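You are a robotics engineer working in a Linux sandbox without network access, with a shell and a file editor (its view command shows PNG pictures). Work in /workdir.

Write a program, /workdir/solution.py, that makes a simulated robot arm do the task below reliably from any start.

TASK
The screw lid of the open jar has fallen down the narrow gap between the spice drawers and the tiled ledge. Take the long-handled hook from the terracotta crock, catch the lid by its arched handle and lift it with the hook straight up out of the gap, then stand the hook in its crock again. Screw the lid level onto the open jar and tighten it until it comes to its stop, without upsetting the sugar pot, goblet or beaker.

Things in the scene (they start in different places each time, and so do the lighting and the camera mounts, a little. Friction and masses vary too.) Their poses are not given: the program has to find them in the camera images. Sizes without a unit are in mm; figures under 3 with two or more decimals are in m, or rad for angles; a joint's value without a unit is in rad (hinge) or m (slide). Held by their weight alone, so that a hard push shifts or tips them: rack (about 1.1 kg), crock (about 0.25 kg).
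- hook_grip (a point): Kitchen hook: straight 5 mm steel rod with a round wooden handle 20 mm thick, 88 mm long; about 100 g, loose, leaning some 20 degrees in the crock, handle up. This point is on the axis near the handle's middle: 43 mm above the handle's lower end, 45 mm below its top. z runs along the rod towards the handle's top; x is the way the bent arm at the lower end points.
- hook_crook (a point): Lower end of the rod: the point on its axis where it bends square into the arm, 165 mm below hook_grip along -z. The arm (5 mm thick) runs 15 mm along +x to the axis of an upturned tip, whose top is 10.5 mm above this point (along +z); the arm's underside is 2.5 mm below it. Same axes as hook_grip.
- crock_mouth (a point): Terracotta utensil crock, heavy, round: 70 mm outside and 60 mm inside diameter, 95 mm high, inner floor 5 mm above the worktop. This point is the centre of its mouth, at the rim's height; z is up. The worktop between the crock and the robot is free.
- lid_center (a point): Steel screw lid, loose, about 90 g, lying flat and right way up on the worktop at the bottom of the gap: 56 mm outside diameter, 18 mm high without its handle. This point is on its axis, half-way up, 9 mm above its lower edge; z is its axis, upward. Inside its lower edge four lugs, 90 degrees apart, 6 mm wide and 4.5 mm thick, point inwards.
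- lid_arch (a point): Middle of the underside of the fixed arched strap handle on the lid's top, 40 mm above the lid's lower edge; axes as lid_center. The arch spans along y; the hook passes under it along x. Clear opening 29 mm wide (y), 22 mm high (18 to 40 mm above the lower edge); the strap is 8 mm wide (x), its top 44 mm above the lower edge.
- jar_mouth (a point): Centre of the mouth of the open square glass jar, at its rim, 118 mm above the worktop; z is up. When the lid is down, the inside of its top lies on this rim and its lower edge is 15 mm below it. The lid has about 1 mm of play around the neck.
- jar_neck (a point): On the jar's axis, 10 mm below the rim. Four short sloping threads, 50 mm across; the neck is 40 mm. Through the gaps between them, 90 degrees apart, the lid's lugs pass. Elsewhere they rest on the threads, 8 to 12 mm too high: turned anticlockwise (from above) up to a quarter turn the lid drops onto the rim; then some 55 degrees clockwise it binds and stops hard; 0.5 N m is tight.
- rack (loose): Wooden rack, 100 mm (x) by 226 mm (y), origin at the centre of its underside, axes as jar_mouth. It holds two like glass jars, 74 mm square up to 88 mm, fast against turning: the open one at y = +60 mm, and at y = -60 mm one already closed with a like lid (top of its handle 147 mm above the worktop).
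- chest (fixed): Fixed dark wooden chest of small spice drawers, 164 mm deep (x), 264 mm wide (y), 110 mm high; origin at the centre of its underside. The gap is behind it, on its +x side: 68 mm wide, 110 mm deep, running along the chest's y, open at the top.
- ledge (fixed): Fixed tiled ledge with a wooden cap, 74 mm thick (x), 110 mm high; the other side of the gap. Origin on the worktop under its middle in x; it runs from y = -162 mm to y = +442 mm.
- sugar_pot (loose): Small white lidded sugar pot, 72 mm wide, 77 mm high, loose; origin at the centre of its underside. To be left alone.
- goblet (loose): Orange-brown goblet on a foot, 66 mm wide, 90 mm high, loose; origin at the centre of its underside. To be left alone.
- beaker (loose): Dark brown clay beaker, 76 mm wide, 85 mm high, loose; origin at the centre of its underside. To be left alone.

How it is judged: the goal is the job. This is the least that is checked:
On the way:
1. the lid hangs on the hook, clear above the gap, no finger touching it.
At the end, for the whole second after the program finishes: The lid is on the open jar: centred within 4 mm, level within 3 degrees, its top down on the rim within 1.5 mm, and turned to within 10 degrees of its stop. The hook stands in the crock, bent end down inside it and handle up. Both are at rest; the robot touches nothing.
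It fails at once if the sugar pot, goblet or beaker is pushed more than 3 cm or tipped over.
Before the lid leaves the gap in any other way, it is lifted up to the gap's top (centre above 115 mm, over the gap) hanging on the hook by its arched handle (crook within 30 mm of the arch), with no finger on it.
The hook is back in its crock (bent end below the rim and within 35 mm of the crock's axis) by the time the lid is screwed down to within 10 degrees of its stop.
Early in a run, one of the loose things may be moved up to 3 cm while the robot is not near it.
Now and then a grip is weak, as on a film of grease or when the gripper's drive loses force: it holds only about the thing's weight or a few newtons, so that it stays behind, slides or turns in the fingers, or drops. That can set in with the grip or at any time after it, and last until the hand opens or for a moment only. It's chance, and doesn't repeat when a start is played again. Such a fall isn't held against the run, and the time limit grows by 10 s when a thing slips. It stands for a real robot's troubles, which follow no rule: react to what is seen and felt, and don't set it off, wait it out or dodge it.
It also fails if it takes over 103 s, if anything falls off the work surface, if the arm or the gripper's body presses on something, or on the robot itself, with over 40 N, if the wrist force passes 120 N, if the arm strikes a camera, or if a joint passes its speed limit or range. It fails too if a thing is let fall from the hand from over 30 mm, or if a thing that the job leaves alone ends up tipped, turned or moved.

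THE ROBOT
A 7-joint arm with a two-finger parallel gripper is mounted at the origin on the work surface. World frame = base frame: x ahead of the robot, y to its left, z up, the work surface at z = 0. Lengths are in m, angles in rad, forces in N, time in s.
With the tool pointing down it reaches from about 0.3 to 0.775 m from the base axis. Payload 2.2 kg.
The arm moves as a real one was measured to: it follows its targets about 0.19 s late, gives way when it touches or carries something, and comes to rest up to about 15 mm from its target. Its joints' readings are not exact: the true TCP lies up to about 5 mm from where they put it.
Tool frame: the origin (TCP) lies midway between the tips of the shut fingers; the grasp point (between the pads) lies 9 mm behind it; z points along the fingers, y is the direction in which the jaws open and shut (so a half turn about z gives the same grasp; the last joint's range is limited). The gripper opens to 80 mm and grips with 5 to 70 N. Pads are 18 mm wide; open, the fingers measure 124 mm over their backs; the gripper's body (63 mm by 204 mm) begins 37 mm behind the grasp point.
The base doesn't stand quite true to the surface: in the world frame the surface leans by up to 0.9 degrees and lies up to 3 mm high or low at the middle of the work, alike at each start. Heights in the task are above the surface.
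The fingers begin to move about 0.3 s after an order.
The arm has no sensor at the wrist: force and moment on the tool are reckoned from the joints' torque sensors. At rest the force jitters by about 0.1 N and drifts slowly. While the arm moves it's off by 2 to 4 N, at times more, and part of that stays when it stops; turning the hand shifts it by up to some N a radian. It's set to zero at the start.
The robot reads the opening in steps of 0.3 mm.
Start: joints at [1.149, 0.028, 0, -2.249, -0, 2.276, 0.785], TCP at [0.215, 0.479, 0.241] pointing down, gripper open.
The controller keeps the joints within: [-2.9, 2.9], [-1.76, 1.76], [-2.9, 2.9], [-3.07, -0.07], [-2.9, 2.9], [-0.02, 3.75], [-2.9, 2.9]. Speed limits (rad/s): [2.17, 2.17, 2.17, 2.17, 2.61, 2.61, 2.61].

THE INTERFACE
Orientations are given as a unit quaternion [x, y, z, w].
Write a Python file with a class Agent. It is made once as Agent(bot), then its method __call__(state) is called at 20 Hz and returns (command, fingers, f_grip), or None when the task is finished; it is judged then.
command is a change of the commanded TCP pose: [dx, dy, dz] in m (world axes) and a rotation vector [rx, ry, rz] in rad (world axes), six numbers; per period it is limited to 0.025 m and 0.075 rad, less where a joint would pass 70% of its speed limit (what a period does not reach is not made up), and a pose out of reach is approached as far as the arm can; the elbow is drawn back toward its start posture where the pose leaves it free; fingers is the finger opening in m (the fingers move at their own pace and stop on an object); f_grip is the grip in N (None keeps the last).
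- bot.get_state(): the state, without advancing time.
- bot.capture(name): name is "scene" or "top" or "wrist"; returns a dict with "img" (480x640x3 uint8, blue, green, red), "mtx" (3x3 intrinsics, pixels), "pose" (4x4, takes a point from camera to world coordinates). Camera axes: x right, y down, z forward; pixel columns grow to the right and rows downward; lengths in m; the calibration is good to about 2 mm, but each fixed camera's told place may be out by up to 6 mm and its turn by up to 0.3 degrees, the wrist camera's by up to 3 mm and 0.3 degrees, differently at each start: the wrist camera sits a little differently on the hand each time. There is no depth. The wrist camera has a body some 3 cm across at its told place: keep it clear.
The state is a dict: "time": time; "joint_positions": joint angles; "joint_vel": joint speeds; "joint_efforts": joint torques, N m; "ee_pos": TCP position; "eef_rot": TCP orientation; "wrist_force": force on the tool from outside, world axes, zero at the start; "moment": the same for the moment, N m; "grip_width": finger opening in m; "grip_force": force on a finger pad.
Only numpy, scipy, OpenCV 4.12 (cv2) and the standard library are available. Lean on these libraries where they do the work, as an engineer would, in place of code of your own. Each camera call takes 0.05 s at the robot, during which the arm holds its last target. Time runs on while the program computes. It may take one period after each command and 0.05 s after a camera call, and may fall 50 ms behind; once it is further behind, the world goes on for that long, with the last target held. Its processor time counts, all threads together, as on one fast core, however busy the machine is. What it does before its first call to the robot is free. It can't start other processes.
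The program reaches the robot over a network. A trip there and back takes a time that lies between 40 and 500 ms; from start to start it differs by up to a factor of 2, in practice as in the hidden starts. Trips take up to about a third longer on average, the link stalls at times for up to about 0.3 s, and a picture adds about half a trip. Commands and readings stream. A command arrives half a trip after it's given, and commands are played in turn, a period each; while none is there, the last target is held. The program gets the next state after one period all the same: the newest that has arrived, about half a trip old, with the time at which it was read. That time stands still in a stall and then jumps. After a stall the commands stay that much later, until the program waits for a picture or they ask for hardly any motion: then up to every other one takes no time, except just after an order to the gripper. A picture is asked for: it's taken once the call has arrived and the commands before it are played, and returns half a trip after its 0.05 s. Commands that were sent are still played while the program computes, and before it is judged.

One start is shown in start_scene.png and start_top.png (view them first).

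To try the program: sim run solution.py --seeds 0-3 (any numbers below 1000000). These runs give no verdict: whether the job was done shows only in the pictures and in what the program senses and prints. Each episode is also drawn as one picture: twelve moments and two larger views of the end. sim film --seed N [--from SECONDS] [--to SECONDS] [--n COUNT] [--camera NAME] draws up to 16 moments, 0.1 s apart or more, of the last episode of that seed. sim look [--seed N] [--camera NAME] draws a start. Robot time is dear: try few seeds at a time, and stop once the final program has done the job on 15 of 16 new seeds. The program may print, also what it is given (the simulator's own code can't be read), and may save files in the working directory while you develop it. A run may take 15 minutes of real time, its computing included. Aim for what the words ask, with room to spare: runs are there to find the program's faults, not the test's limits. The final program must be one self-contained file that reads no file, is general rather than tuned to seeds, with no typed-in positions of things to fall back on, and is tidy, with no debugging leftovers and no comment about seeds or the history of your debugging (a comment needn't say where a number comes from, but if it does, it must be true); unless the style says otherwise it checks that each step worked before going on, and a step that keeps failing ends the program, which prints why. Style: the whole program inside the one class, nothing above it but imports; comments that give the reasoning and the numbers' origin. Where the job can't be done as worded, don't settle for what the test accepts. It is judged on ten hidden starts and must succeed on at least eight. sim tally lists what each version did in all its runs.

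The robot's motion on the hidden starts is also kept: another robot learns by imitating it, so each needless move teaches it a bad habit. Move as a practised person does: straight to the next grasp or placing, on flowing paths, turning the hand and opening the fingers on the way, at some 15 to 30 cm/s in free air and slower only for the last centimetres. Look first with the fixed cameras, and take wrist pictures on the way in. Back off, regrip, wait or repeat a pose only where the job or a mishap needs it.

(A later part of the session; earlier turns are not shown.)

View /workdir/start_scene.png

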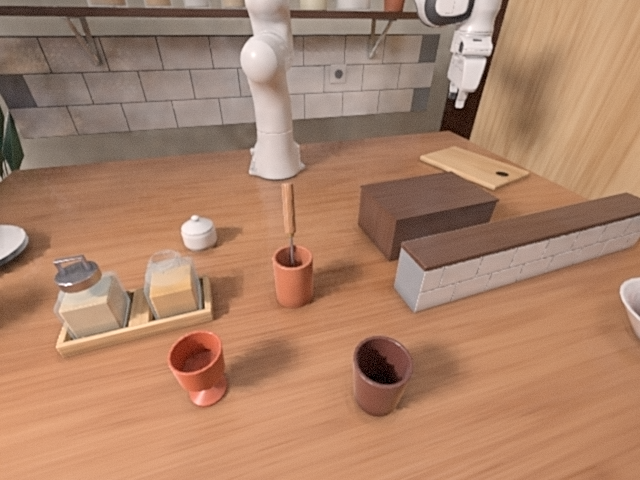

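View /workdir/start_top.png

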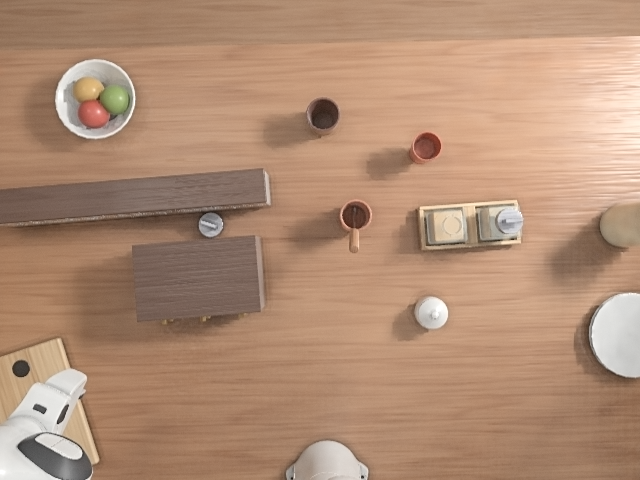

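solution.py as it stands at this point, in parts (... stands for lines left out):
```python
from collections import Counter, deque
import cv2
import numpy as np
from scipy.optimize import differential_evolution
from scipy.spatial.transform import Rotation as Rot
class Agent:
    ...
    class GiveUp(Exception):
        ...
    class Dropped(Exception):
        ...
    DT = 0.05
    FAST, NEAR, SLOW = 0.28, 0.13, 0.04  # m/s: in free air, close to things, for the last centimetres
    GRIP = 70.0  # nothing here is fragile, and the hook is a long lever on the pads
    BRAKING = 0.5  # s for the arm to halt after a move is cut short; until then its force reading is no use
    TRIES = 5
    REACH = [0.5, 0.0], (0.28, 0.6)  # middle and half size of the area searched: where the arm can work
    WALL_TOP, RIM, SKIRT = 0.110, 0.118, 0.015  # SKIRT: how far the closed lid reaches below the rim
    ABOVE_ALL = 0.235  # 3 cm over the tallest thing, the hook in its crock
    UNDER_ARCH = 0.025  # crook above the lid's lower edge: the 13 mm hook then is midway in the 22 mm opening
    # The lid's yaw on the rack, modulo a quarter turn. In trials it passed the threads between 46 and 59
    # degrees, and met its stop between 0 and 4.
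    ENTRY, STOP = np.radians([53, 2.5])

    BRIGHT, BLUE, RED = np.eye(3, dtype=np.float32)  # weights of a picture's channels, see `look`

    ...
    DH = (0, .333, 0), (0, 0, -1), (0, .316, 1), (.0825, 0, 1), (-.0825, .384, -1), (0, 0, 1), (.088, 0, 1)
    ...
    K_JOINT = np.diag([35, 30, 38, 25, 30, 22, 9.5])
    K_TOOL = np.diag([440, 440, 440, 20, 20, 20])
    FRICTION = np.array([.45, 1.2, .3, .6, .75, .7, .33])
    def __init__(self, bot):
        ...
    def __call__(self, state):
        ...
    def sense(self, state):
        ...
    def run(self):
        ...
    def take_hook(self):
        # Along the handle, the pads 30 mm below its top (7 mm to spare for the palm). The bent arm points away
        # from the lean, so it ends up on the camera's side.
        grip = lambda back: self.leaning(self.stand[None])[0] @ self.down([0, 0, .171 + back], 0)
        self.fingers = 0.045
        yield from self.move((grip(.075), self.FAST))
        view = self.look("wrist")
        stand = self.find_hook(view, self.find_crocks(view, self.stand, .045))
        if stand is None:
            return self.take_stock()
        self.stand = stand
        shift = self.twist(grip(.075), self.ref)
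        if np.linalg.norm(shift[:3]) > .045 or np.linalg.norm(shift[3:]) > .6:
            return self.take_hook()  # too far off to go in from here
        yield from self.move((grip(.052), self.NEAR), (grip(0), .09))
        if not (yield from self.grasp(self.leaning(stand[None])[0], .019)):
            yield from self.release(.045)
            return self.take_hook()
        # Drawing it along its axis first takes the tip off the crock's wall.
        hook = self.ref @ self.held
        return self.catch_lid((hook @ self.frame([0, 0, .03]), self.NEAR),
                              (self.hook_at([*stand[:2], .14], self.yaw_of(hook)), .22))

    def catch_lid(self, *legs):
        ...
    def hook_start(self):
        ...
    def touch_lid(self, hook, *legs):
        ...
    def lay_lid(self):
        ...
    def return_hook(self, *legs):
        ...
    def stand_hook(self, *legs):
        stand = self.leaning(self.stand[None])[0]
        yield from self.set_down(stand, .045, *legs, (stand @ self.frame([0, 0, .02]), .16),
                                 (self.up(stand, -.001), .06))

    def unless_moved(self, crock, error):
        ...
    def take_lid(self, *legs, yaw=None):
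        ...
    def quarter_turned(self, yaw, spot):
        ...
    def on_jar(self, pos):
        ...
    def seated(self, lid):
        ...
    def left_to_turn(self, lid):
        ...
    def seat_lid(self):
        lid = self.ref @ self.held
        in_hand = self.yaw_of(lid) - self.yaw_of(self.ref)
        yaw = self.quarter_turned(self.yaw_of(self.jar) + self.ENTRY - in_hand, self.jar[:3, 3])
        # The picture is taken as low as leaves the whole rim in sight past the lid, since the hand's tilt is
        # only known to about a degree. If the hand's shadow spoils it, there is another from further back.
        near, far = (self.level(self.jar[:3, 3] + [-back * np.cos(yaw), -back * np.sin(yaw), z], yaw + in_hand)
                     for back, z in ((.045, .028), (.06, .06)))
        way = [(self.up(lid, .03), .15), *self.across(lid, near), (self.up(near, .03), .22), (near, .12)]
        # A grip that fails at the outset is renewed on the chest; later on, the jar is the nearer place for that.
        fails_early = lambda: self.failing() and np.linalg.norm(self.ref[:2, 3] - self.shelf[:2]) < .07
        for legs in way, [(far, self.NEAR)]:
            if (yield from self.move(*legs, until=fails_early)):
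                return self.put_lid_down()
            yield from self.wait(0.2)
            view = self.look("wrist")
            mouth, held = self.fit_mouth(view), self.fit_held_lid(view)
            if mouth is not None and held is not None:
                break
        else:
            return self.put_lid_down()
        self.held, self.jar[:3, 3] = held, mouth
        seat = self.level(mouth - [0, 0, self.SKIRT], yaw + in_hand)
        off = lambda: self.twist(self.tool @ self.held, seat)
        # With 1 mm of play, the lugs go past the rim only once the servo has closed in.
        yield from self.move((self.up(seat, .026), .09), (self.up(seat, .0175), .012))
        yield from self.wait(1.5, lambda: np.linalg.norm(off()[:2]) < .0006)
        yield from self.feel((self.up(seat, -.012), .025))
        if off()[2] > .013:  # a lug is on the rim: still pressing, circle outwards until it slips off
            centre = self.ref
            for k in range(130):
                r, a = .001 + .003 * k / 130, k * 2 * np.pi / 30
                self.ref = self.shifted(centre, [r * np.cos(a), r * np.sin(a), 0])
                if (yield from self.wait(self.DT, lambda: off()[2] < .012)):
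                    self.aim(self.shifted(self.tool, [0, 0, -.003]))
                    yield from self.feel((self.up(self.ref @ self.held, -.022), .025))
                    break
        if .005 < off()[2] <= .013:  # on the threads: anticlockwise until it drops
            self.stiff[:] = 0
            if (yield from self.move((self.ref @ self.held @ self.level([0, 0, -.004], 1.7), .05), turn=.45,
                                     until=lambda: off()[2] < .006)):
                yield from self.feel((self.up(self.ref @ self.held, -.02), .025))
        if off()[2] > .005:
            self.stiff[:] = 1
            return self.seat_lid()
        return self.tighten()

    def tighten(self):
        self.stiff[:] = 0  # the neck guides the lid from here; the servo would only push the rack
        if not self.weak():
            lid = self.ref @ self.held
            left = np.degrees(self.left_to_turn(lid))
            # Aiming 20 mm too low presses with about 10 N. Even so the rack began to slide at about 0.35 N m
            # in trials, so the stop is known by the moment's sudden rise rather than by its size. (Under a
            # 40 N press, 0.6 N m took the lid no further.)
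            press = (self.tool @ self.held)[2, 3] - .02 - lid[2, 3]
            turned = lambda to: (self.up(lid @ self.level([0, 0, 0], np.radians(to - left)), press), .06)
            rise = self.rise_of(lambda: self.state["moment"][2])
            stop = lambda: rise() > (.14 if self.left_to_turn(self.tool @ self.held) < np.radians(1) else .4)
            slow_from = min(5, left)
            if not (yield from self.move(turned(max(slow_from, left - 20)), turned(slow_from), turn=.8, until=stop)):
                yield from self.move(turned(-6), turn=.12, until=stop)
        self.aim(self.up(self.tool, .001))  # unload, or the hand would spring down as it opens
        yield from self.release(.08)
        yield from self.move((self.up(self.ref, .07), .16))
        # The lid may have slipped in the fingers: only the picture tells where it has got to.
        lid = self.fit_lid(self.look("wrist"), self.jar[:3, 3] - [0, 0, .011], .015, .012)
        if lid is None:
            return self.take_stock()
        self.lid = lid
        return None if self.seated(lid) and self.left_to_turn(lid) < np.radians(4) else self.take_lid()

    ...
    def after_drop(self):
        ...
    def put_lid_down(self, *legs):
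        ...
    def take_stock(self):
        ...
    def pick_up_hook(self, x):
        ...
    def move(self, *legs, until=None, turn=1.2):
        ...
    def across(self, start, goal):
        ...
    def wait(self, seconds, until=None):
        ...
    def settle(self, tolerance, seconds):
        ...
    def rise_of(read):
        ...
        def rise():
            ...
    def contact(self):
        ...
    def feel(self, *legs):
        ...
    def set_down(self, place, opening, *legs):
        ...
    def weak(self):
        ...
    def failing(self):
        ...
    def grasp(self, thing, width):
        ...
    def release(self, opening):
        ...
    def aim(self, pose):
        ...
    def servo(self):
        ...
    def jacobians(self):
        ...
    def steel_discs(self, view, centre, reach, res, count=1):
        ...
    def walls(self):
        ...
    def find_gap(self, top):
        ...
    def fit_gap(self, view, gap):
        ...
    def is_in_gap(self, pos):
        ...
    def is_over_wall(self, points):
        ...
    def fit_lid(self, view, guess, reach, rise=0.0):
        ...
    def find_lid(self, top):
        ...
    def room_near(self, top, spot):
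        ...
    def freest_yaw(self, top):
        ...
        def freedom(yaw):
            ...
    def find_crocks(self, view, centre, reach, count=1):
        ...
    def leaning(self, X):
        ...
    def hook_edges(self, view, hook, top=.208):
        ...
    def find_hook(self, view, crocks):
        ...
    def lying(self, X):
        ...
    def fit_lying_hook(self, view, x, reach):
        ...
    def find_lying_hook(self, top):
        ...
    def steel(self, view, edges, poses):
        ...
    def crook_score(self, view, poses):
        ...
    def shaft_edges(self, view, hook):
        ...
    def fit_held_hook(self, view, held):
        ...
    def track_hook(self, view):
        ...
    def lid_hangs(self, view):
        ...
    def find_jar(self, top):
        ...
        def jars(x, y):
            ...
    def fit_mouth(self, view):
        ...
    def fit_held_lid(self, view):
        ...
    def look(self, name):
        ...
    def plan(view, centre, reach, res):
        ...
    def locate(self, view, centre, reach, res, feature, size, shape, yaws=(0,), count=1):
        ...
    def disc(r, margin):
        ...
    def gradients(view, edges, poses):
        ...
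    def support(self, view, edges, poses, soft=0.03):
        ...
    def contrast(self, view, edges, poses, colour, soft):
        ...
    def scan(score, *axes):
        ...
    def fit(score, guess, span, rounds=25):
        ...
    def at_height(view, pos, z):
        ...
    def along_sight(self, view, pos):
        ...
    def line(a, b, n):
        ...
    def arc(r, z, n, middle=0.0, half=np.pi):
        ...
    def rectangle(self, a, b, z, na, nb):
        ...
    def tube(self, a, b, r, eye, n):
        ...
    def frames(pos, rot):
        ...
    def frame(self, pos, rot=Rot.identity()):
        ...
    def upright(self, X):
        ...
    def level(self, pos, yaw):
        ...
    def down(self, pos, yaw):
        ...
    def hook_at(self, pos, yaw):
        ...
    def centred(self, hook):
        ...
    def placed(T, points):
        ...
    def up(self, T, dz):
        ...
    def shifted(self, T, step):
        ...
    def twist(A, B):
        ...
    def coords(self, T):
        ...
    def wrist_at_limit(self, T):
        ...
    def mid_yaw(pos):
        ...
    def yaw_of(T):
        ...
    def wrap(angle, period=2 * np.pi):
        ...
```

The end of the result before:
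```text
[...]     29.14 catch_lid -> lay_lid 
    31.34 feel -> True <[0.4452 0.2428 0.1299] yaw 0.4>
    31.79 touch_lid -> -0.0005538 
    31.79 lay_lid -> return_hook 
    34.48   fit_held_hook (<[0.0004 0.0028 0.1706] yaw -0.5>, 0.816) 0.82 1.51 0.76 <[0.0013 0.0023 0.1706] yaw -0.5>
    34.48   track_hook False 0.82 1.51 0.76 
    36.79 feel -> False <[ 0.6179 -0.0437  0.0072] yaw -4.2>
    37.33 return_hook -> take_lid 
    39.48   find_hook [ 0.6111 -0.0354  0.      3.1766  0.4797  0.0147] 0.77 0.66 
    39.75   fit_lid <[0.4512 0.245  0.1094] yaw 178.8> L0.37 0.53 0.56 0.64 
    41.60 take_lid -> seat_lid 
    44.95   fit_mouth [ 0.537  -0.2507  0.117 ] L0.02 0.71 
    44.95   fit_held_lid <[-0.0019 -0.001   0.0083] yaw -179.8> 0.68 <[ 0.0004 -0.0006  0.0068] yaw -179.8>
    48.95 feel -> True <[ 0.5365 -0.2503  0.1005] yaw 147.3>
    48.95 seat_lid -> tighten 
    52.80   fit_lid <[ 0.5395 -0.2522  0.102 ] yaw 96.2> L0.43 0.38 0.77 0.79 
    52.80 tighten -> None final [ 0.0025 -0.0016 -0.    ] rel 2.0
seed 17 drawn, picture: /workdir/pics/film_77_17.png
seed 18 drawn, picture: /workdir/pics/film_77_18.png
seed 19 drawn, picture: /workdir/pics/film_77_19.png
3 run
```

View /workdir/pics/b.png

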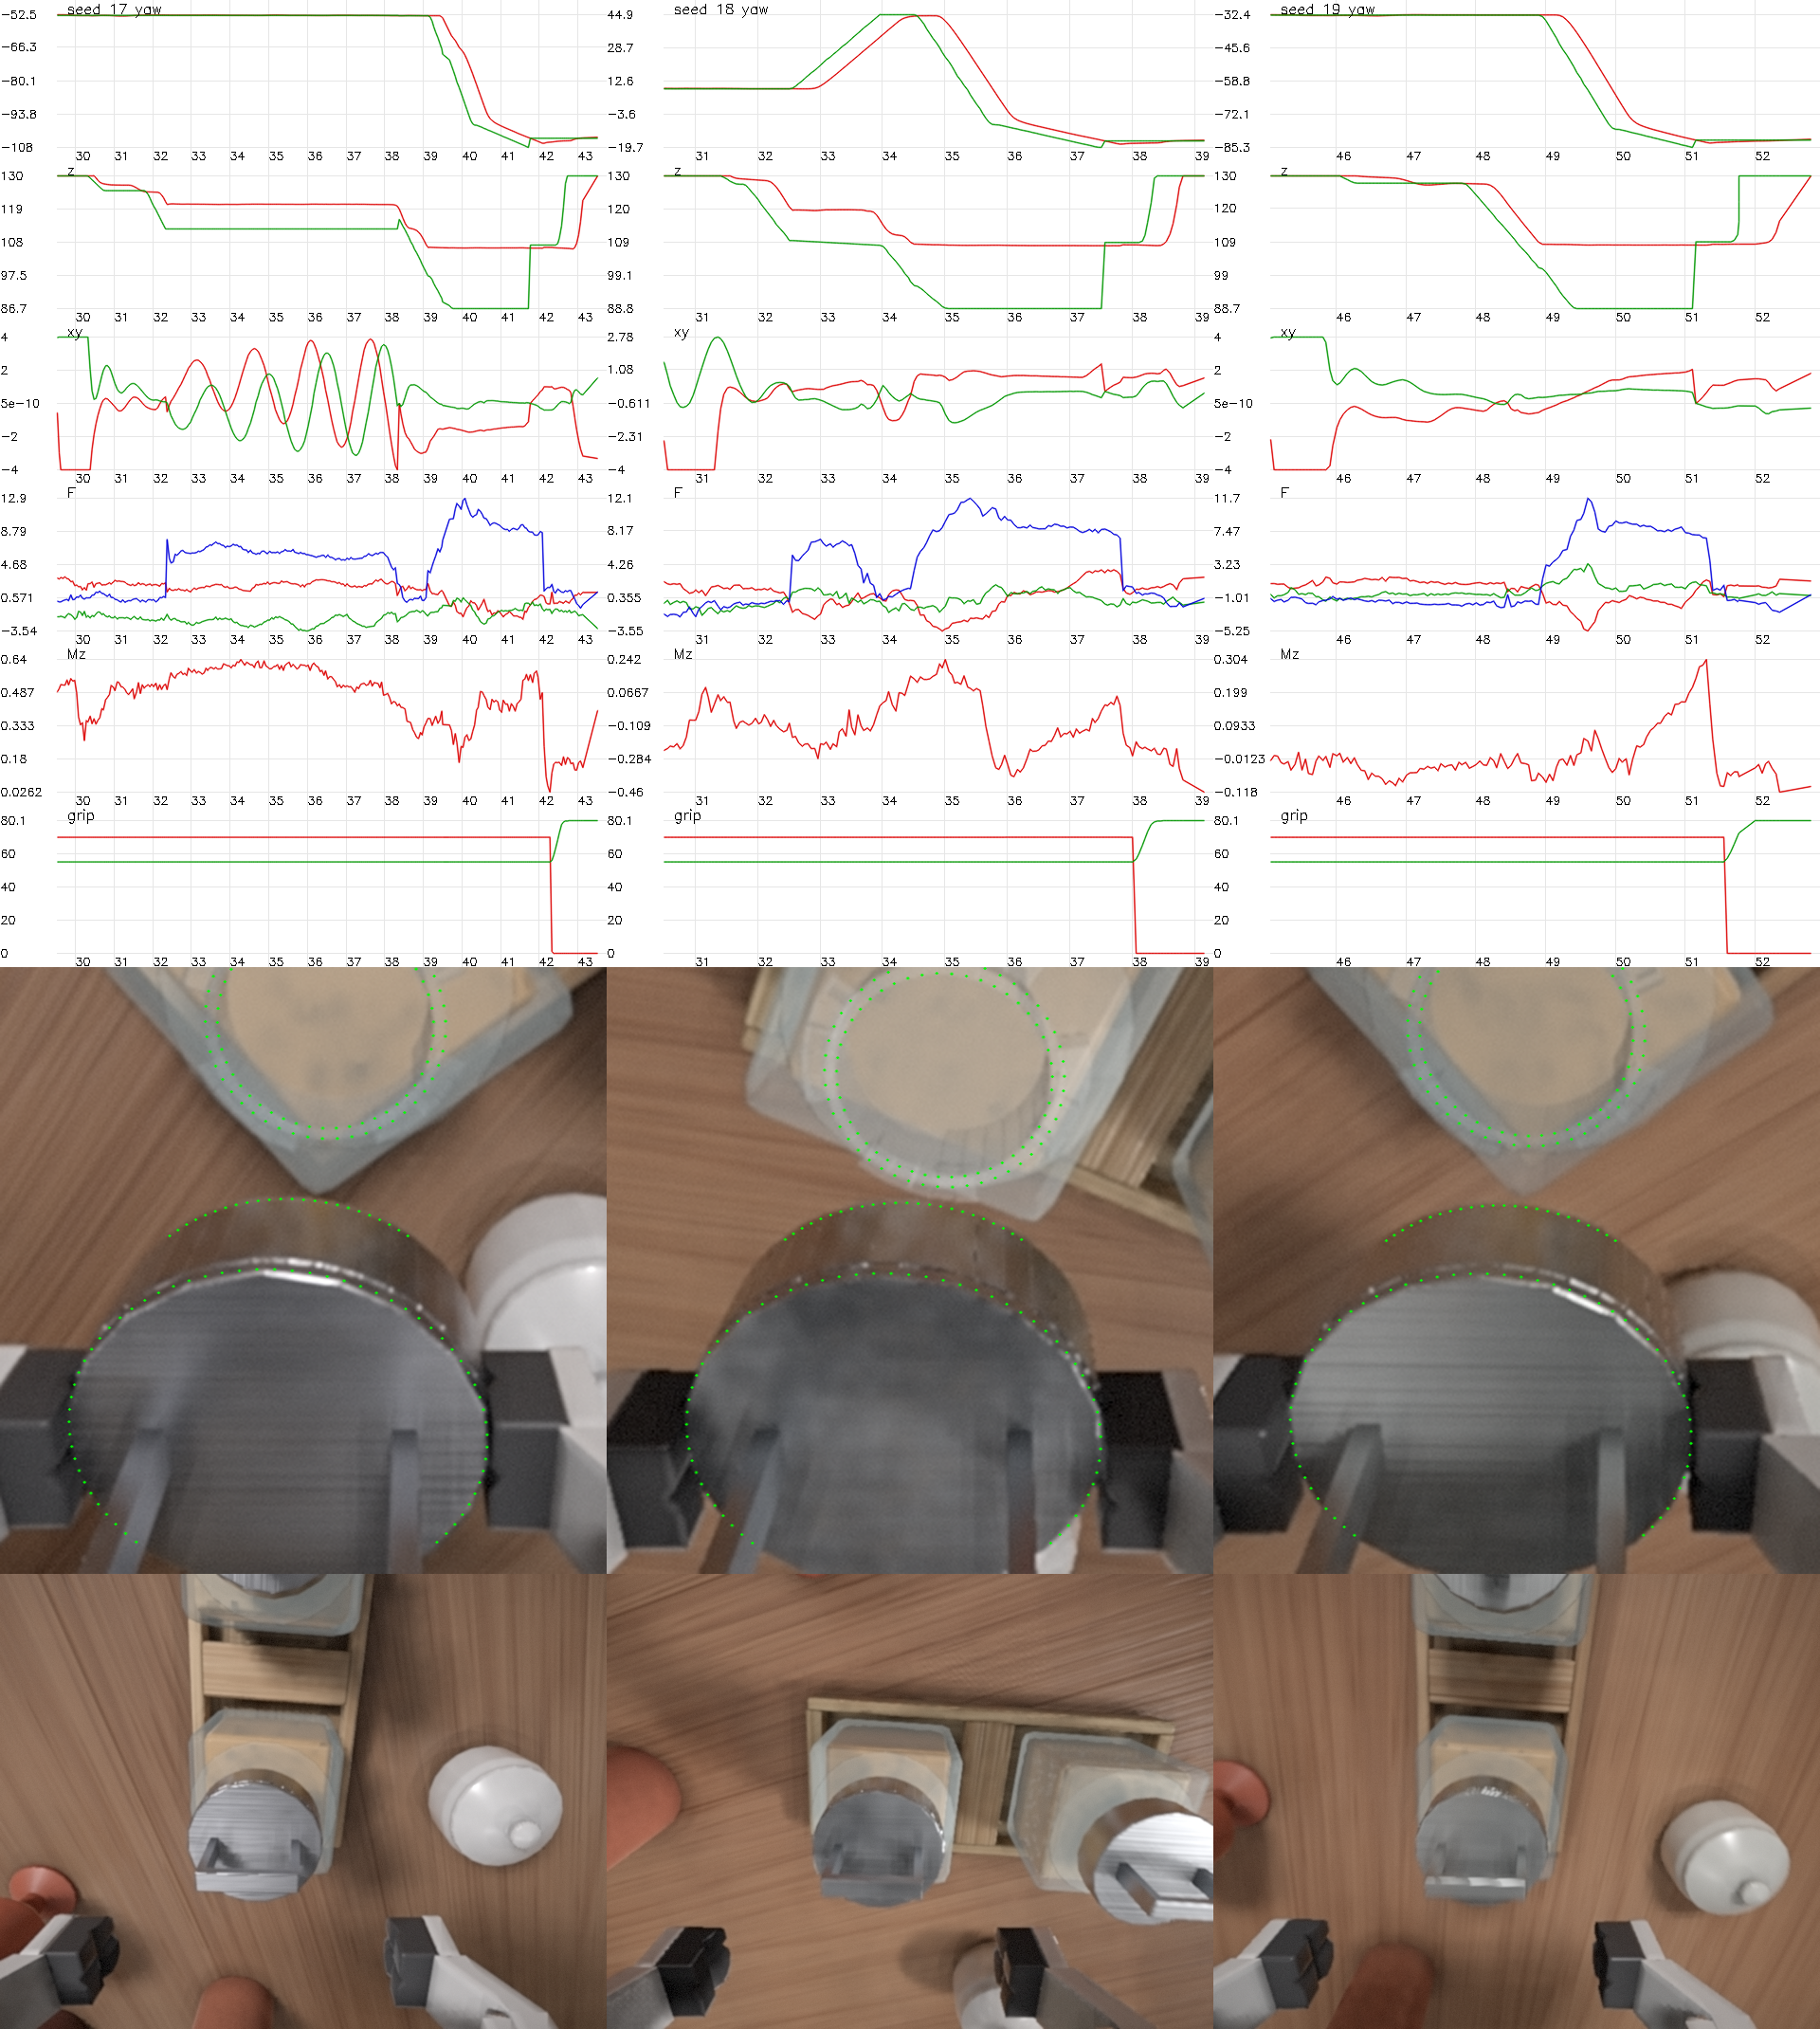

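```bash
cd /workdir && python3 - <<'P'
s=open('solution.py').read()
def rep(a,b,n=1):
    global s
    assert s.count(a)==n,(a,s.count(a))
    s=s.replace(a,b)
rep('''        if off()[2] > .013:  # a lug is on the rim: still pressing, circle outwards until it slips off
            centre = self.ref
''','''        centre, stuck = self.ref, off()[2]
        if stuck > .0105:  # a lug on the rim held it 14 mm up in a trial: circle outwards until it slips off
''')
rep("lambda: off()[2] < .012)):","lambda: off()[2] < stuck - .002)):")
rep('''                    break
        if .005 < off()[2] <= .013:  # on the threads: anticlockwise until it drops
''','''                    break
            else:
                self.ref = centre
        if off()[2] > .005:  # on the threads: anticlockwise until it drops
''')
rep("< np.radians(1) else .4)","< np.radians(1) else .6)")
rep("self.move(turned(-6), turn=.12","self.move(turned(-5), turn=.12")
rep('''        yield from self.set_down(stand, .045, *legs, (stand @ self.frame([0, 0, .02]), .16),
                                 (self.up(stand, -.001), .06))
''','''        # The light crock is not pressed on, unless a slide in the fingers has left the hook's length in doubt.
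        doubt = max(0, np.linalg.norm(self.held[:3, 3]) - self.HOOK_GRIP)
        yield from self.set_down(stand, .045, *legs, (stand @ self.frame([0, 0, .02]), .16),
                                 (self.up(stand, -.001 - doubt), .06))
''')
rep('''        # Along the handle, the pads 30 mm below its top (7 mm to spare for the palm). The bent arm points away
        # from the lean, so it ends up on the camera's side.
        grip = lambda back: self.leaning(self.stand[None])[0] @ self.down([0, 0, .171 + back], 0)
''','''        # Along the handle. The bent arm points away from the lean, so it ends up on the camera's side.
        grip = lambda back: self.leaning(self.stand[None])[0] @ self.down([0, 0, self.HOOK_GRIP + back], 0)
''')
rep('''    UNDER_ARCH = 0.025''','''    HOOK_GRIP = 0.171  # TCP above the crook: pads 30 mm below the handle's top, and the palm 7 mm clear of it
    UNDER_ARCH = 0.025''')
open('solution.py','w').write(s)
P
awk 'length>120{print FILENAME": "FNR": "length}' solution.py; python3 -m pyflakes solution.py 2>&1 | head; sed -n 1,440p solution.py
```

```text
solution.py: 774: 121
solution.py: 881: 121
from collections import Counter, deque

import cv2
import numpy as np
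from scipy.optimize import differential_evolution
from scipy.spatial.transform import Rotation as Rot


class Agent:
    """Fishes the lid out with the hook, stands the hook back and screws the lid on.

    The top camera finds things to about a centimetre. A wrist picture on the way in then shows the target
    and what the hand holds together, so that the camera's mounting error cancels; heights that matter are
    felt. The job is a chain of steps, each a generator that yields once a period, checks its own result
    and returns the step to take next.

    Poses are 4x4 matrices, in m and rad. The hook's frame is hook_crook; the lid's has the task's axes and
    lies in its lower edge. Sizes of things are the task's unless a comment says otherwise.
    """

    class GiveUp(Exception):
        """The job cannot go on."""

    class Dropped(Exception):
        """The fingers have closed on what should have been between them."""

    DT = 0.05
    FAST, NEAR, SLOW = 0.28, 0.13, 0.04  # m/s: in free air, close to things, for the last centimetres
    GRIP = 70.0  # nothing here is fragile, and the hook is a long lever on the pads
    BRAKING = 0.5  # s for the arm to halt after a move is cut short; until then its force reading is no use
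    TRIES = 5
    REACH = [0.5, 0.0], (0.28, 0.6)  # middle and half size of the area searched: where the arm can work
    WALL_TOP, RIM, SKIRT = 0.110, 0.118, 0.015  # SKIRT: how far the closed lid reaches below the rim
    ABOVE_ALL = 0.235  # 3 cm over the tallest thing, the hook in its crock
    HOOK_GRIP = 0.171  # TCP above the crook: pads 30 mm below the handle's top, and the palm 7 mm clear of it
    UNDER_ARCH = 0.025  # crook above the lid's lower edge: the 13 mm hook then is midway in the 22 mm opening
    # The lid's yaw on the rack, modulo a quarter turn. In trials it passed the threads between 46 and 59
    # degrees, and met its stop between 0 and 4.
    ENTRY, STOP = np.radians([53, 2.5])

    BRIGHT, BLUE, RED = np.eye(3, dtype=np.float32)  # weights of a picture's channels, see `look`

    # The Franka arm's Denavit-Hartenberg table (a, d, quarter turns), which reproduces the reported TCP.
    DH = (0, .333, 0), (0, 0, -1), (0, .316, 1), (.0825, 0, 1), (-.0825, .384, -1), (0, 0, 1), (.088, 0, 1)
    # Stiffness (joint springs plus one at the tool) and dry friction (N m), fitted to a logged move.
    K_JOINT = np.diag([35, 30, 38, 25, 30, 22, 9.5])
    K_TOOL = np.diag([440, 440, 440, 20, 20, 20])
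    FRICTION = np.array([.45, 1.2, .3, .6, .75, .7, .33])

    def __init__(self, bot):
        cv2.setNumThreads(1)
        self.bot, self.job, self.fingers = bot, None, 0.08
        self.held, self.width, self.limp = None, 0.0, 0  # pose in the tool frame, its width, periods of weak grip
        self.trips, self.late, self.pace = [], 0.0, 0.0
        self.trim, self.push, self.stiff = np.zeros(6), np.zeros(7), np.ones(6)
        self.jar, self.in_gap, self.hit_strap = None, True, False

    def __call__(self, state):
        self.stalled = self.job is not None and state["time"] <= self.state["time"]
        self.sense(state)
        self.limp = self.limp + 1 if self.held is not None and self.weak() else 0
        if self.job is None:
            self.sent = self.home = self.tool
            self.aim(self.tool)
            self.job = self.run()
        if self.stalled:
            # Commands now queue up and play late. Fine moves wait rather than go on blind.
            self.late = min(self.late + self.DT, 0.3)
            if self.pace < 0.05:
                return np.zeros(6), self.fingers, self.GRIP
        try:
            next(self.job)
        except StopIteration:
            return None
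        except self.GiveUp as why:
            print("Giving up:", why)
            return None
        return self.servo(), self.fingers, self.GRIP

    def sense(self, state):
        self.state = state
        self.tool = self.frame(state["ee_pos"], Rot.from_quat(state["eef_rot"]))

    # ---------------------------------------------------------------- the job

    def run(self):
        # Taken at rest, this gives the camera's told place on the hand, and so the hand's pose in any picture.
        self.mount = np.linalg.solve(self.tool, self.bot.capture("wrist")["pose"])
        self.first = top = self.look("top")
        self.gap, spot = self.find_gap(top)
        self.lid = self.fit_lid(top, spot, .006)
        self.stand = self.find_hook(top, self.find_crocks(top, *self.REACH, count=3))
        if self.lid is None or self.stand is None:
            raise self.GiveUp("the lid or the hook is not seen")
        # The lid waits on the chest while the hook goes back: that is close by, flat, and clear of everything.
        self.shelf = (self.gap @ [-.11, -.055, self.WALL_TOP, 1])[:3]
        step, tries = self.take_hook(), Counter()
        while step:
            tries[step.__name__] += 1
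            if tries[step.__name__] > self.TRIES:
                raise self.GiveUp(f"{step.__name__} keeps failing")
            try:
                step = yield from step
            except self.Dropped:
                step = self.after_drop()

    def take_hook(self):
        # Along the handle. The bent arm points away from the lean, so it ends up on the camera's side.
        grip = lambda back: self.leaning(self.stand[None])[0] @ self.down([0, 0, self.HOOK_GRIP + back], 0)
        self.fingers = 0.045
        yield from self.move((grip(.075), self.FAST))
        view = self.look("wrist")
        stand = self.find_hook(view, self.find_crocks(view, self.stand, .045))
        if stand is None:
            return self.take_stock()
        self.stand = stand
        shift = self.twist(grip(.075), self.ref)
        if np.linalg.norm(shift[:3]) > .045 or np.linalg.norm(shift[3:]) > .6:
            return self.take_hook()  # too far off to go in from here
        yield from self.move((grip(.052), self.NEAR), (grip(0), .09))
        if not (yield from self.grasp(self.leaning(stand[None])[0], .019)):
            yield from self.release(.045)
            return self.take_hook()
        # Drawing it along its axis first takes the tip off the crock's wall.
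        hook = self.ref @ self.held
        return self.catch_lid((hook @ self.frame([0, 0, .03]), self.NEAR),
                              (self.hook_at([*stand[:2], .14], self.yaw_of(hook)), .22))

    def catch_lid(self, *legs):
        watch = self.hook_start() @ self.frame([-.01, 0, .115])  # from here the tip is seen clear of the lid
        if (yield from self.move(*legs, (watch, self.FAST), until=self.failing)):
            if np.linalg.norm((self.ref @ self.held)[:3, 3] - self.stand[:3]) > .07:
                return self.return_hook()
            yield from self.wait(self.BRAKING)  # it has not left the crock yet
            yield from self.stand_hook()
            return self.take_hook()
        yield from self.wait(0.1)
        view = self.look("wrist")
        if self.track_hook(view) or self.weak():
            return self.return_hook()  # a fresh grip is only to be had in the crock
        lid = self.fit_lid(view, self.lid[:3, 3], .045)
        if lid is None:
            self.in_gap = False
            return self.return_hook()
        # The lid has little room across the gap, so what it is off in that direction the gap is off too.
        self.gap = self.fit_gap(view, self.gap @ self.frame([self.gap[:3, 0] @ (lid - self.lid)[:3, 3], 0, 0]))
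        self.lid = lid
        start = self.hook_start()
        if np.linalg.norm(self.twist(start, self.ref @ self.held)[3:]) > .6:
            return self.catch_lid()  # the camera's mounting error cancels only if the hand hardly turns
        rise = yield from self.touch_lid(start, (self.centred(self.up(start, .09)), self.NEAR),
                                         (self.up(start, .04), self.NEAR))
        if rise is None or abs(rise) > .012 or self.weak():
            # 26 mm too high is the strap's top. Any other height, or that one twice, means that the hook has
            # slid down in the fingers, which the camera, looking along it, can miss.
            slid = rise is not None and rise > .012
            if slid and abs(rise - .026) < .005 and not self.hit_strap:
                slid, self.hit_strap = False, True
            if slid:
                self.held = self.held @ self.frame([0, 0, -rise])
            out = (self.up(start, .05), self.NEAR), (self.centred(self.up(start, .125)), .2)
            return self.return_hook(*out) if slid or self.weak() else self.catch_lid(*out)
        # The rod meets the strap at x = -6.5 mm. Shoving the lid 3.5 mm further makes sure the tip is through.
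        under = self.level(lid[:3, 3], self.yaw_of(start)) @ self.frame([-.003, 0, self.UNDER_ARCH + rise])
        yield from self.move((under, self.SLOW))
        yield from self.settle(.002, .5)
        yield from self.move((self.up(under, .018), .05), (self.centred(self.up(under, .04)), .09),
                             (self.centred(self.up(under, .155)), .16))
        return self.lay_lid() if self.lid_hangs(self.look("wrist")) else self.catch_lid()

    def hook_start(self):
        """The hook beside the arch, on the side that has room to the wall and needs less turning of the hand."""
        back = .004 + .0175 + (.009 if self.hit_strap else .005)  # half the strap, the arm's reach, a margin
        options = []
        for yaw in self.yaw_of(self.lid) + np.array([0, np.pi]):
            start = self.level(self.lid[:3, 3], yaw) @ self.frame([-back, 0, self.UNDER_ARCH])
            across = np.linalg.solve(self.gap, start)[0, 3]
            cramped = max(0, abs(across) - .0265)  # less than 5 mm between rod and wall
            hand = start @ np.linalg.inv(self.held)
            turning = abs(self.coords(hand)[5] - self.coords(self.ref)[5])
            cost = turning + 600 * cramped + 100 * self.wrist_at_limit(hand)
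            options.append((cost, self.shifted(start, -self.gap[:3, 0] * np.sign(across) * cramped / 2)))
        return min(options, key=lambda option: option[0])[1]

    def touch_lid(self, hook, *legs):
        """Lowers the arm onto the lid's top and lifts it the 4.5 mm to UNDER_ARCH. Returns how much higher
        than the given pose that is, or None if nothing was felt."""
        touched = yield from self.feel(*legs, (self.up(hook, .008), .08), (self.up(hook, -.025), .03))
        rise = (self.tool @ self.held)[2, 3] + .0045 - hook[2, 3]
        self.aim(self.up(hook, rise) @ np.linalg.inv(self.held))
        self.stiff[2] = 1
        yield from self.wait(0.25)
        yield from self.settle(.0015, .6)
        return rise if touched else None

    def lay_lid(self):
        # On the way the hand begins turning back to straight ahead, as it will be at the crock.
        yaw = self.yaw_of(self.ref @ self.held) - np.clip(self.coords(self.ref)[5], -.8, .8)
        rest = self.hook_at(self.shelf + [0, 0, self.UNDER_ARCH], yaw)
        rise = yield from self.touch_lid(rest, (self.up(rest, .04), .2))
        # A hook that has slid down in the fingers makes the chest seem higher, so only "lower" is believed.
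        self.lid, self.in_gap = self.level(self.shelf + [0, 0, np.clip(rise or 0, -.003, 0)], yaw), False
        # The tip is out after 18 mm; the rest is for rounding the corner upwards.
        free = self.ref @ self.held @ self.frame([-.033, 0, 0])
        return self.return_hook((free, .07), (free @ self.frame([-.005, 0, .04]), self.NEAR))

    def return_hook(self, *legs):
        yaw = np.arctan2(self.stand[1], self.stand[0])
        # High enough for a lid that has not come off to clear the ledge.
        yield from self.move(*legs, (self.hook_at([*self.stand[:2], .17], yaw), self.FAST))
        view = self.look("wrist")
        if self.lid_hangs(view):
            return self.lay_lid()
        self.track_hook(view)
        crocks = self.find_crocks(view, self.stand, .04)
        if not crocks:
            return self.return_hook()
        # Leaning on the rim towards the robot, much as it was found, it has nowhere to fall.
        self.stand = np.r_[self.unless_moved(crocks[0], .01), yaw + np.pi, .41, 0]
        yield from self.stand_hook((self.hook_at([*self.stand[:2], .085], yaw), .18))
        return self.take_hook() if self.in_gap else self.take_lid((self.ref @ self.frame([0, 0, -.065]), .18))

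    def stand_hook(self, *legs):
        stand = self.leaning(self.stand[None])[0]
        # The light crock is not pressed on, unless a slide in the fingers has left the hook's length in doubt.
        doubt = max(0, np.linalg.norm(self.held[:3, 3]) - self.HOOK_GRIP)
        yield from self.set_down(stand, .045, *legs, (stand @ self.frame([0, 0, .02]), .16),
                                 (self.up(stand, -.001 - doubt), .06))

    def unless_moved(self, crock, error):
        """The crock's place as seen from close by, unless a look with this error shows it elsewhere."""
        return self.stand[:3] if np.linalg.norm(crock - self.stand[:3]) < error else crock

    def take_lid(self, *legs, yaw=None):
        spot = self.lid[:3, 3]
        yaw = self.quarter_turned(self.yaw_of(self.lid), spot) if yaw is None else yaw
        above = self.down(spot + [0, 0, .075], yaw)
        self.fingers = 0.08
        yield from self.move(*legs, *self.across(legs[-1][0] if legs else self.ref, above), (above, self.FAST))
        if self.jar is None:
            # The arm is now off the crock and the rack, and whatever was going to be moved has been. The crock,
            # known from the wrist camera as well, shows the top camera's error.
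            top = self.look("top")
            seen = self.find_hook(top, self.find_crocks(top, self.stand, .03))
            if seen is None:
                return self.take_stock()
            self.jar = self.shifted(self.find_jar(top), np.clip(self.stand - seen, -.012, .012)[:3])
        else:
            yield from self.wait(0.2)
        lid = self.fit_lid(self.look("wrist"), spot, .045, .008 if self.on_jar(spot) else 0)
        if lid is None:
            return self.take_stock()
        self.lid = lid
        # By its wall, tips 5 mm above its edge: the palm clears its arch, and later the other jar's, by 7 mm.
        # The wall shows 16 facets; gripped between two, the lid would turn.
        grip = self.down(lid[:3, 3] + [0, 0, .005], yaw + self.wrap(self.yaw_of(lid) - yaw, np.pi / 8))
        if (yield from self.move((self.up(grip, .04), self.NEAR), (self.up(grip, .012), .09), (grip, .05),
                                 until=self.contact())):
            return self.take_lid((self.up(grip, .07), self.NEAR), yaw=yaw)
        yield from self.wait(0.1)
        if not (yield from self.grasp(lid, .0555)):
            yield from self.release(.08)
            return self.take_lid(yaw=yaw)
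        return self.tighten() if self.seated(lid) else self.seat_lid()

    def quarter_turned(self, yaw, spot):
        """Of the four like yaws, one that at the jar leaves the last joint 80 degrees to turn clockwise."""
        middle = min(np.arctan2(spot[1], spot[0]) + .15, 0)
        return middle + self.wrap(yaw - middle, np.pi / 2)

    def on_jar(self, pos):
        return self.jar is not None and np.linalg.norm(pos[:2] - self.jar[:2, 3]) < .03

    def seated(self, lid):
        """Down on the rim; on the threads it is at least 8 mm higher."""
        return self.on_jar(lid[:3, 3]) and lid[2, 3] < self.RIM - self.SKIRT + .005

    def left_to_turn(self, lid):
        """Clockwise angle to the stop, between -25 and 65 degrees."""
        return .35 + self.wrap(self.yaw_of(lid) - self.yaw_of(self.jar) - self.STOP - .35, np.pi / 2)

    def seat_lid(self):
        lid = self.ref @ self.held
        in_hand = self.yaw_of(lid) - self.yaw_of(self.ref)
        yaw = self.quarter_turned(self.yaw_of(self.jar) + self.ENTRY - in_hand, self.jar[:3, 3])
        # The picture is taken as low as leaves the whole rim in sight past the lid, since the hand's tilt is
        # only known to about a degree. If the hand's shadow spoils it, there is another from further back.
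        near, far = (self.level(self.jar[:3, 3] + [-back * np.cos(yaw), -back * np.sin(yaw), z], yaw + in_hand)
                     for back, z in ((.045, .028), (.06, .06)))
        way = [(self.up(lid, .03), .15), *self.across(lid, near), (self.up(near, .03), .22), (near, .12)]
        # A grip that fails at the outset is renewed on the chest; later on, the jar is the nearer place for that.
        fails_early = lambda: self.failing() and np.linalg.norm(self.ref[:2, 3] - self.shelf[:2]) < .07
        for legs in way, [(far, self.NEAR)]:
            if (yield from self.move(*legs, until=fails_early)):
                return self.put_lid_down()
            yield from self.wait(0.2)
            view = self.look("wrist")
            mouth, held = self.fit_mouth(view), self.fit_held_lid(view)
            if mouth is not None and held is not None:
                break
        else:
            return self.put_lid_down()
        self.held, self.jar[:3, 3] = held, mouth
        seat = self.level(mouth - [0, 0, self.SKIRT], yaw + in_hand)
        off = lambda: self.twist(self.tool @ self.held, seat)
        # With 1 mm of play, the lugs go past the rim only once the servo has closed in.
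        yield from self.move((self.up(seat, .026), .09), (self.up(seat, .0175), .012))
        yield from self.wait(1.5, lambda: np.linalg.norm(off()[:2]) < .0006)
        yield from self.feel((self.up(seat, -.012), .025))
        centre, stuck = self.ref, off()[2]
        if stuck > .0105:  # a lug on the rim held it 14 mm up in a trial: circle outwards until it slips off
            for k in range(130):
                r, a = .001 + .003 * k / 130, k * 2 * np.pi / 30
                self.ref = self.shifted(centre, [r * np.cos(a), r * np.sin(a), 0])
                if (yield from self.wait(self.DT, lambda: off()[2] < stuck - .002)):
                    self.aim(self.shifted(self.tool, [0, 0, -.003]))
                    yield from self.feel((self.up(self.ref @ self.held, -.022), .025))
                    break
            else:
                self.ref = centre
        if off()[2] > .005:  # on the threads: anticlockwise until it drops
            self.stiff[:] = 0
            if (yield from self.move((self.ref @ self.held @ self.level([0, 0, -.004], 1.7), .05), turn=.45,
                                     until=lambda: off()[2] < .006)):
                yield from self.feel((self.up(self.ref @ self.held, -.02), .025))
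        if off()[2] > .005:
            self.stiff[:] = 1
            return self.seat_lid()
        return self.tighten()

    def tighten(self):
        self.stiff[:] = 0  # the neck guides the lid from here; the servo would only push the rack
        if not self.weak():
            lid = self.ref @ self.held
            left = np.degrees(self.left_to_turn(lid))
            # Aiming 20 mm too low presses with about 10 N. Even so the rack began to slide at about 0.35 N m
            # in trials, so the stop is known by the moment's sudden rise rather than by its size. (Under a
            # 40 N press, 0.6 N m took the lid no further.)
            press = (self.tool @ self.held)[2, 3] - .02 - lid[2, 3]
            turned = lambda to: (self.up(lid @ self.level([0, 0, 0], np.radians(to - left)), press), .06)
            rise = self.rise_of(lambda: self.state["moment"][2])
            stop = lambda: rise() > (.14 if self.left_to_turn(self.tool @ self.held) < np.radians(1) else .6)
            slow_from = min(5, left)
            if not (yield from self.move(turned(max(slow_from, left - 20)), turned(slow_from), turn=.8, until=stop)):
                yield from self.move(turned(-5), turn=.12, until=stop)
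        self.aim(self.up(self.tool, .001))  # unload, or the hand would spring down as it opens
        yield from self.release(.08)
        yield from self.move((self.up(self.ref, .07), .16))
        # The lid may have slipped in the fingers: only the picture tells where it has got to.
        lid = self.fit_lid(self.look("wrist"), self.jar[:3, 3] - [0, 0, .011], .015, .012)
        if lid is None:
            return self.take_stock()
        self.lid = lid
        return None if self.seated(lid) and self.left_to_turn(lid) < np.radians(4) else self.take_lid()

    # ---------------------------------------------------------------- after a mishap

    def after_drop(self):
        last, self.held, hook = self.tool @ self.held, None, self.width < .03
        self.stiff[:] = 1
        empty = yield from self.wait(0.8, lambda: self.state["grip_width"] < .003)
        if not hook and not empty:  # the fingers have caught the lid by its arch
            self.held, self.width = self.down([0, 0, .04], 0), self.state["grip_width"]
            return self.put_lid_down((self.up(self.ref @ self.held, .03), self.NEAR))
        # What falls above its own place is most likely there again, which the step's own picture will show.
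        if np.linalg.norm(last[:2, 3] - (self.stand if hook else self.lid[:, 3])[:2]) > .03:
            return self.take_stock()
        return self.take_hook() if hook and self.in_gap else self.take_lid()

    def put_lid_down(self, *legs):
        lid = self.ref @ self.held
        self.lid, self.jar = self.level(self.shelf, self.yaw_of(lid)), None
        yield from self.wait(self.BRAKING)
        yield from self.set_down(self.lid, .08, *legs, *self.across(lid, self.lid), (self.up(self.lid, .02), .2),
                                 (self.up(self.lid, -.04), self.SLOW))
        return self.take_lid()

    def take_stock(self):
        """Gets out of the top camera's way and finds everything afresh."""
        park = self.up(self.home, .06)
        yield from self.move((self.up(self.ref, max(0, park[2, 3] - self.ref[2, 3])), .2), (park, self.FAST))
        top = self.look("top")
        crocks = self.find_crocks(top, self.stand, .05)
        if not crocks:
            raise self.GiveUp("the crock has been upset")
        stand = self.find_hook(top, crocks)
        if stand is None:
            self.stand[:3] = self.unless_moved(crocks[0], .015)
        else:
            self.stand = stand
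        self.jar = self.find_jar(top)
        self.lid = self.find_lid(top)
        self.in_gap = self.is_in_gap(self.lid[:3, 3])
        if stand is None or self.in_gap:
            step = self.pick_up_hook(self.find_lying_hook(top)) if stand is None else self.take_hook()
            self.jar = None  # so that the hook is seen to be back before the lid is taken
            return step
        return self.take_lid(yaw=self.freest_yaw(top) if self.lid[2, 3] < .05 else None)

    def pick_up_hook(self, x):
        # Tilted 45 degrees, the hand clears the surface here and can still reach over the crock afterwards.
        grip = lambda: (self.lying(x[None])[0] @ self.frame([.003, 0, .188], Rot.from_euler("y", np.pi / 4))
                        @ self.down([0, 0, -.009], 0))
        flange = grip() @ [0, 0, -.11, 1]
        if not .3 < np.hypot(*flange[:2]) < .72 or self.wrist_at_limit(grip()):
            raise self.GiveUp("the fallen hook is out of the arm's reach")
        self.fingers = 0.045
        watch = self.up(grip(), .09)
        yield from self.move((self.up(watch, max(0, self.ABOVE_ALL - watch[2, 3])), self.FAST), (watch, .2))
        yield from self.wait(0.3)
        x, score = self.fit_lying_hook(self.look("wrist"), x, .02)
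        if score < .35:
            raise self.GiveUp("the fallen hook does not lie flat")
        if (yield from self.move((self.up(grip(), .04), self.NEAR), (grip(), .05), until=self.contact())):
            raise self.GiveUp("the hand has met something on its way to the fallen hook")
        yield from self.wait(0.3)
        if not (yield from self.grasp(self.lying(x[None])[0], .019)):
            yield from self.release(.045)
            return self.take_stock()
        # Its arm now points to one side, so the crook stays near the crock's axis: 20 degrees of lean.
        self.stand[3:] = np.arctan2(self.stand[1], self.stand[0]) + np.pi, .35, 0
        over = self.frame([*self.stand[:2], .17], Rot.from_matrix(self.leaning(self.stand[None])[0, :3, :3]))
        hook = self.ref @ self.held
        yield from self.move((self.up(hook, .3 - hook[2, 3]), .2), (over, .2))
        yield from self.stand_hook((self.up(over, -.085), self.NEAR))
        back = self.up(self.ref @ self.frame([0, 0, -.05]), .03), self.NEAR
        if not self.in_gap:
            return self.take_lid(back)
        yield from self.move(back)
        return self.take_hook()

    # ---------------------------------------------------------------- moving and gripping

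    def move(self, *legs, until=None, turn=1.2):
        """Runs through (pose, speed) legs without stopping; True if `until` cut it short. The poses are those
        of the thing held, else of the tool. `turn` (rad/s) stays below the controller's 1.5."""
        points, times = [self.coords(self.ref)], [0.0]
        for pose, speed in legs:
            points.append(self.coords(pose if self.held is None else pose @ np.linalg.inv(self.held)))
            d = points[-1] - points[-2]
```

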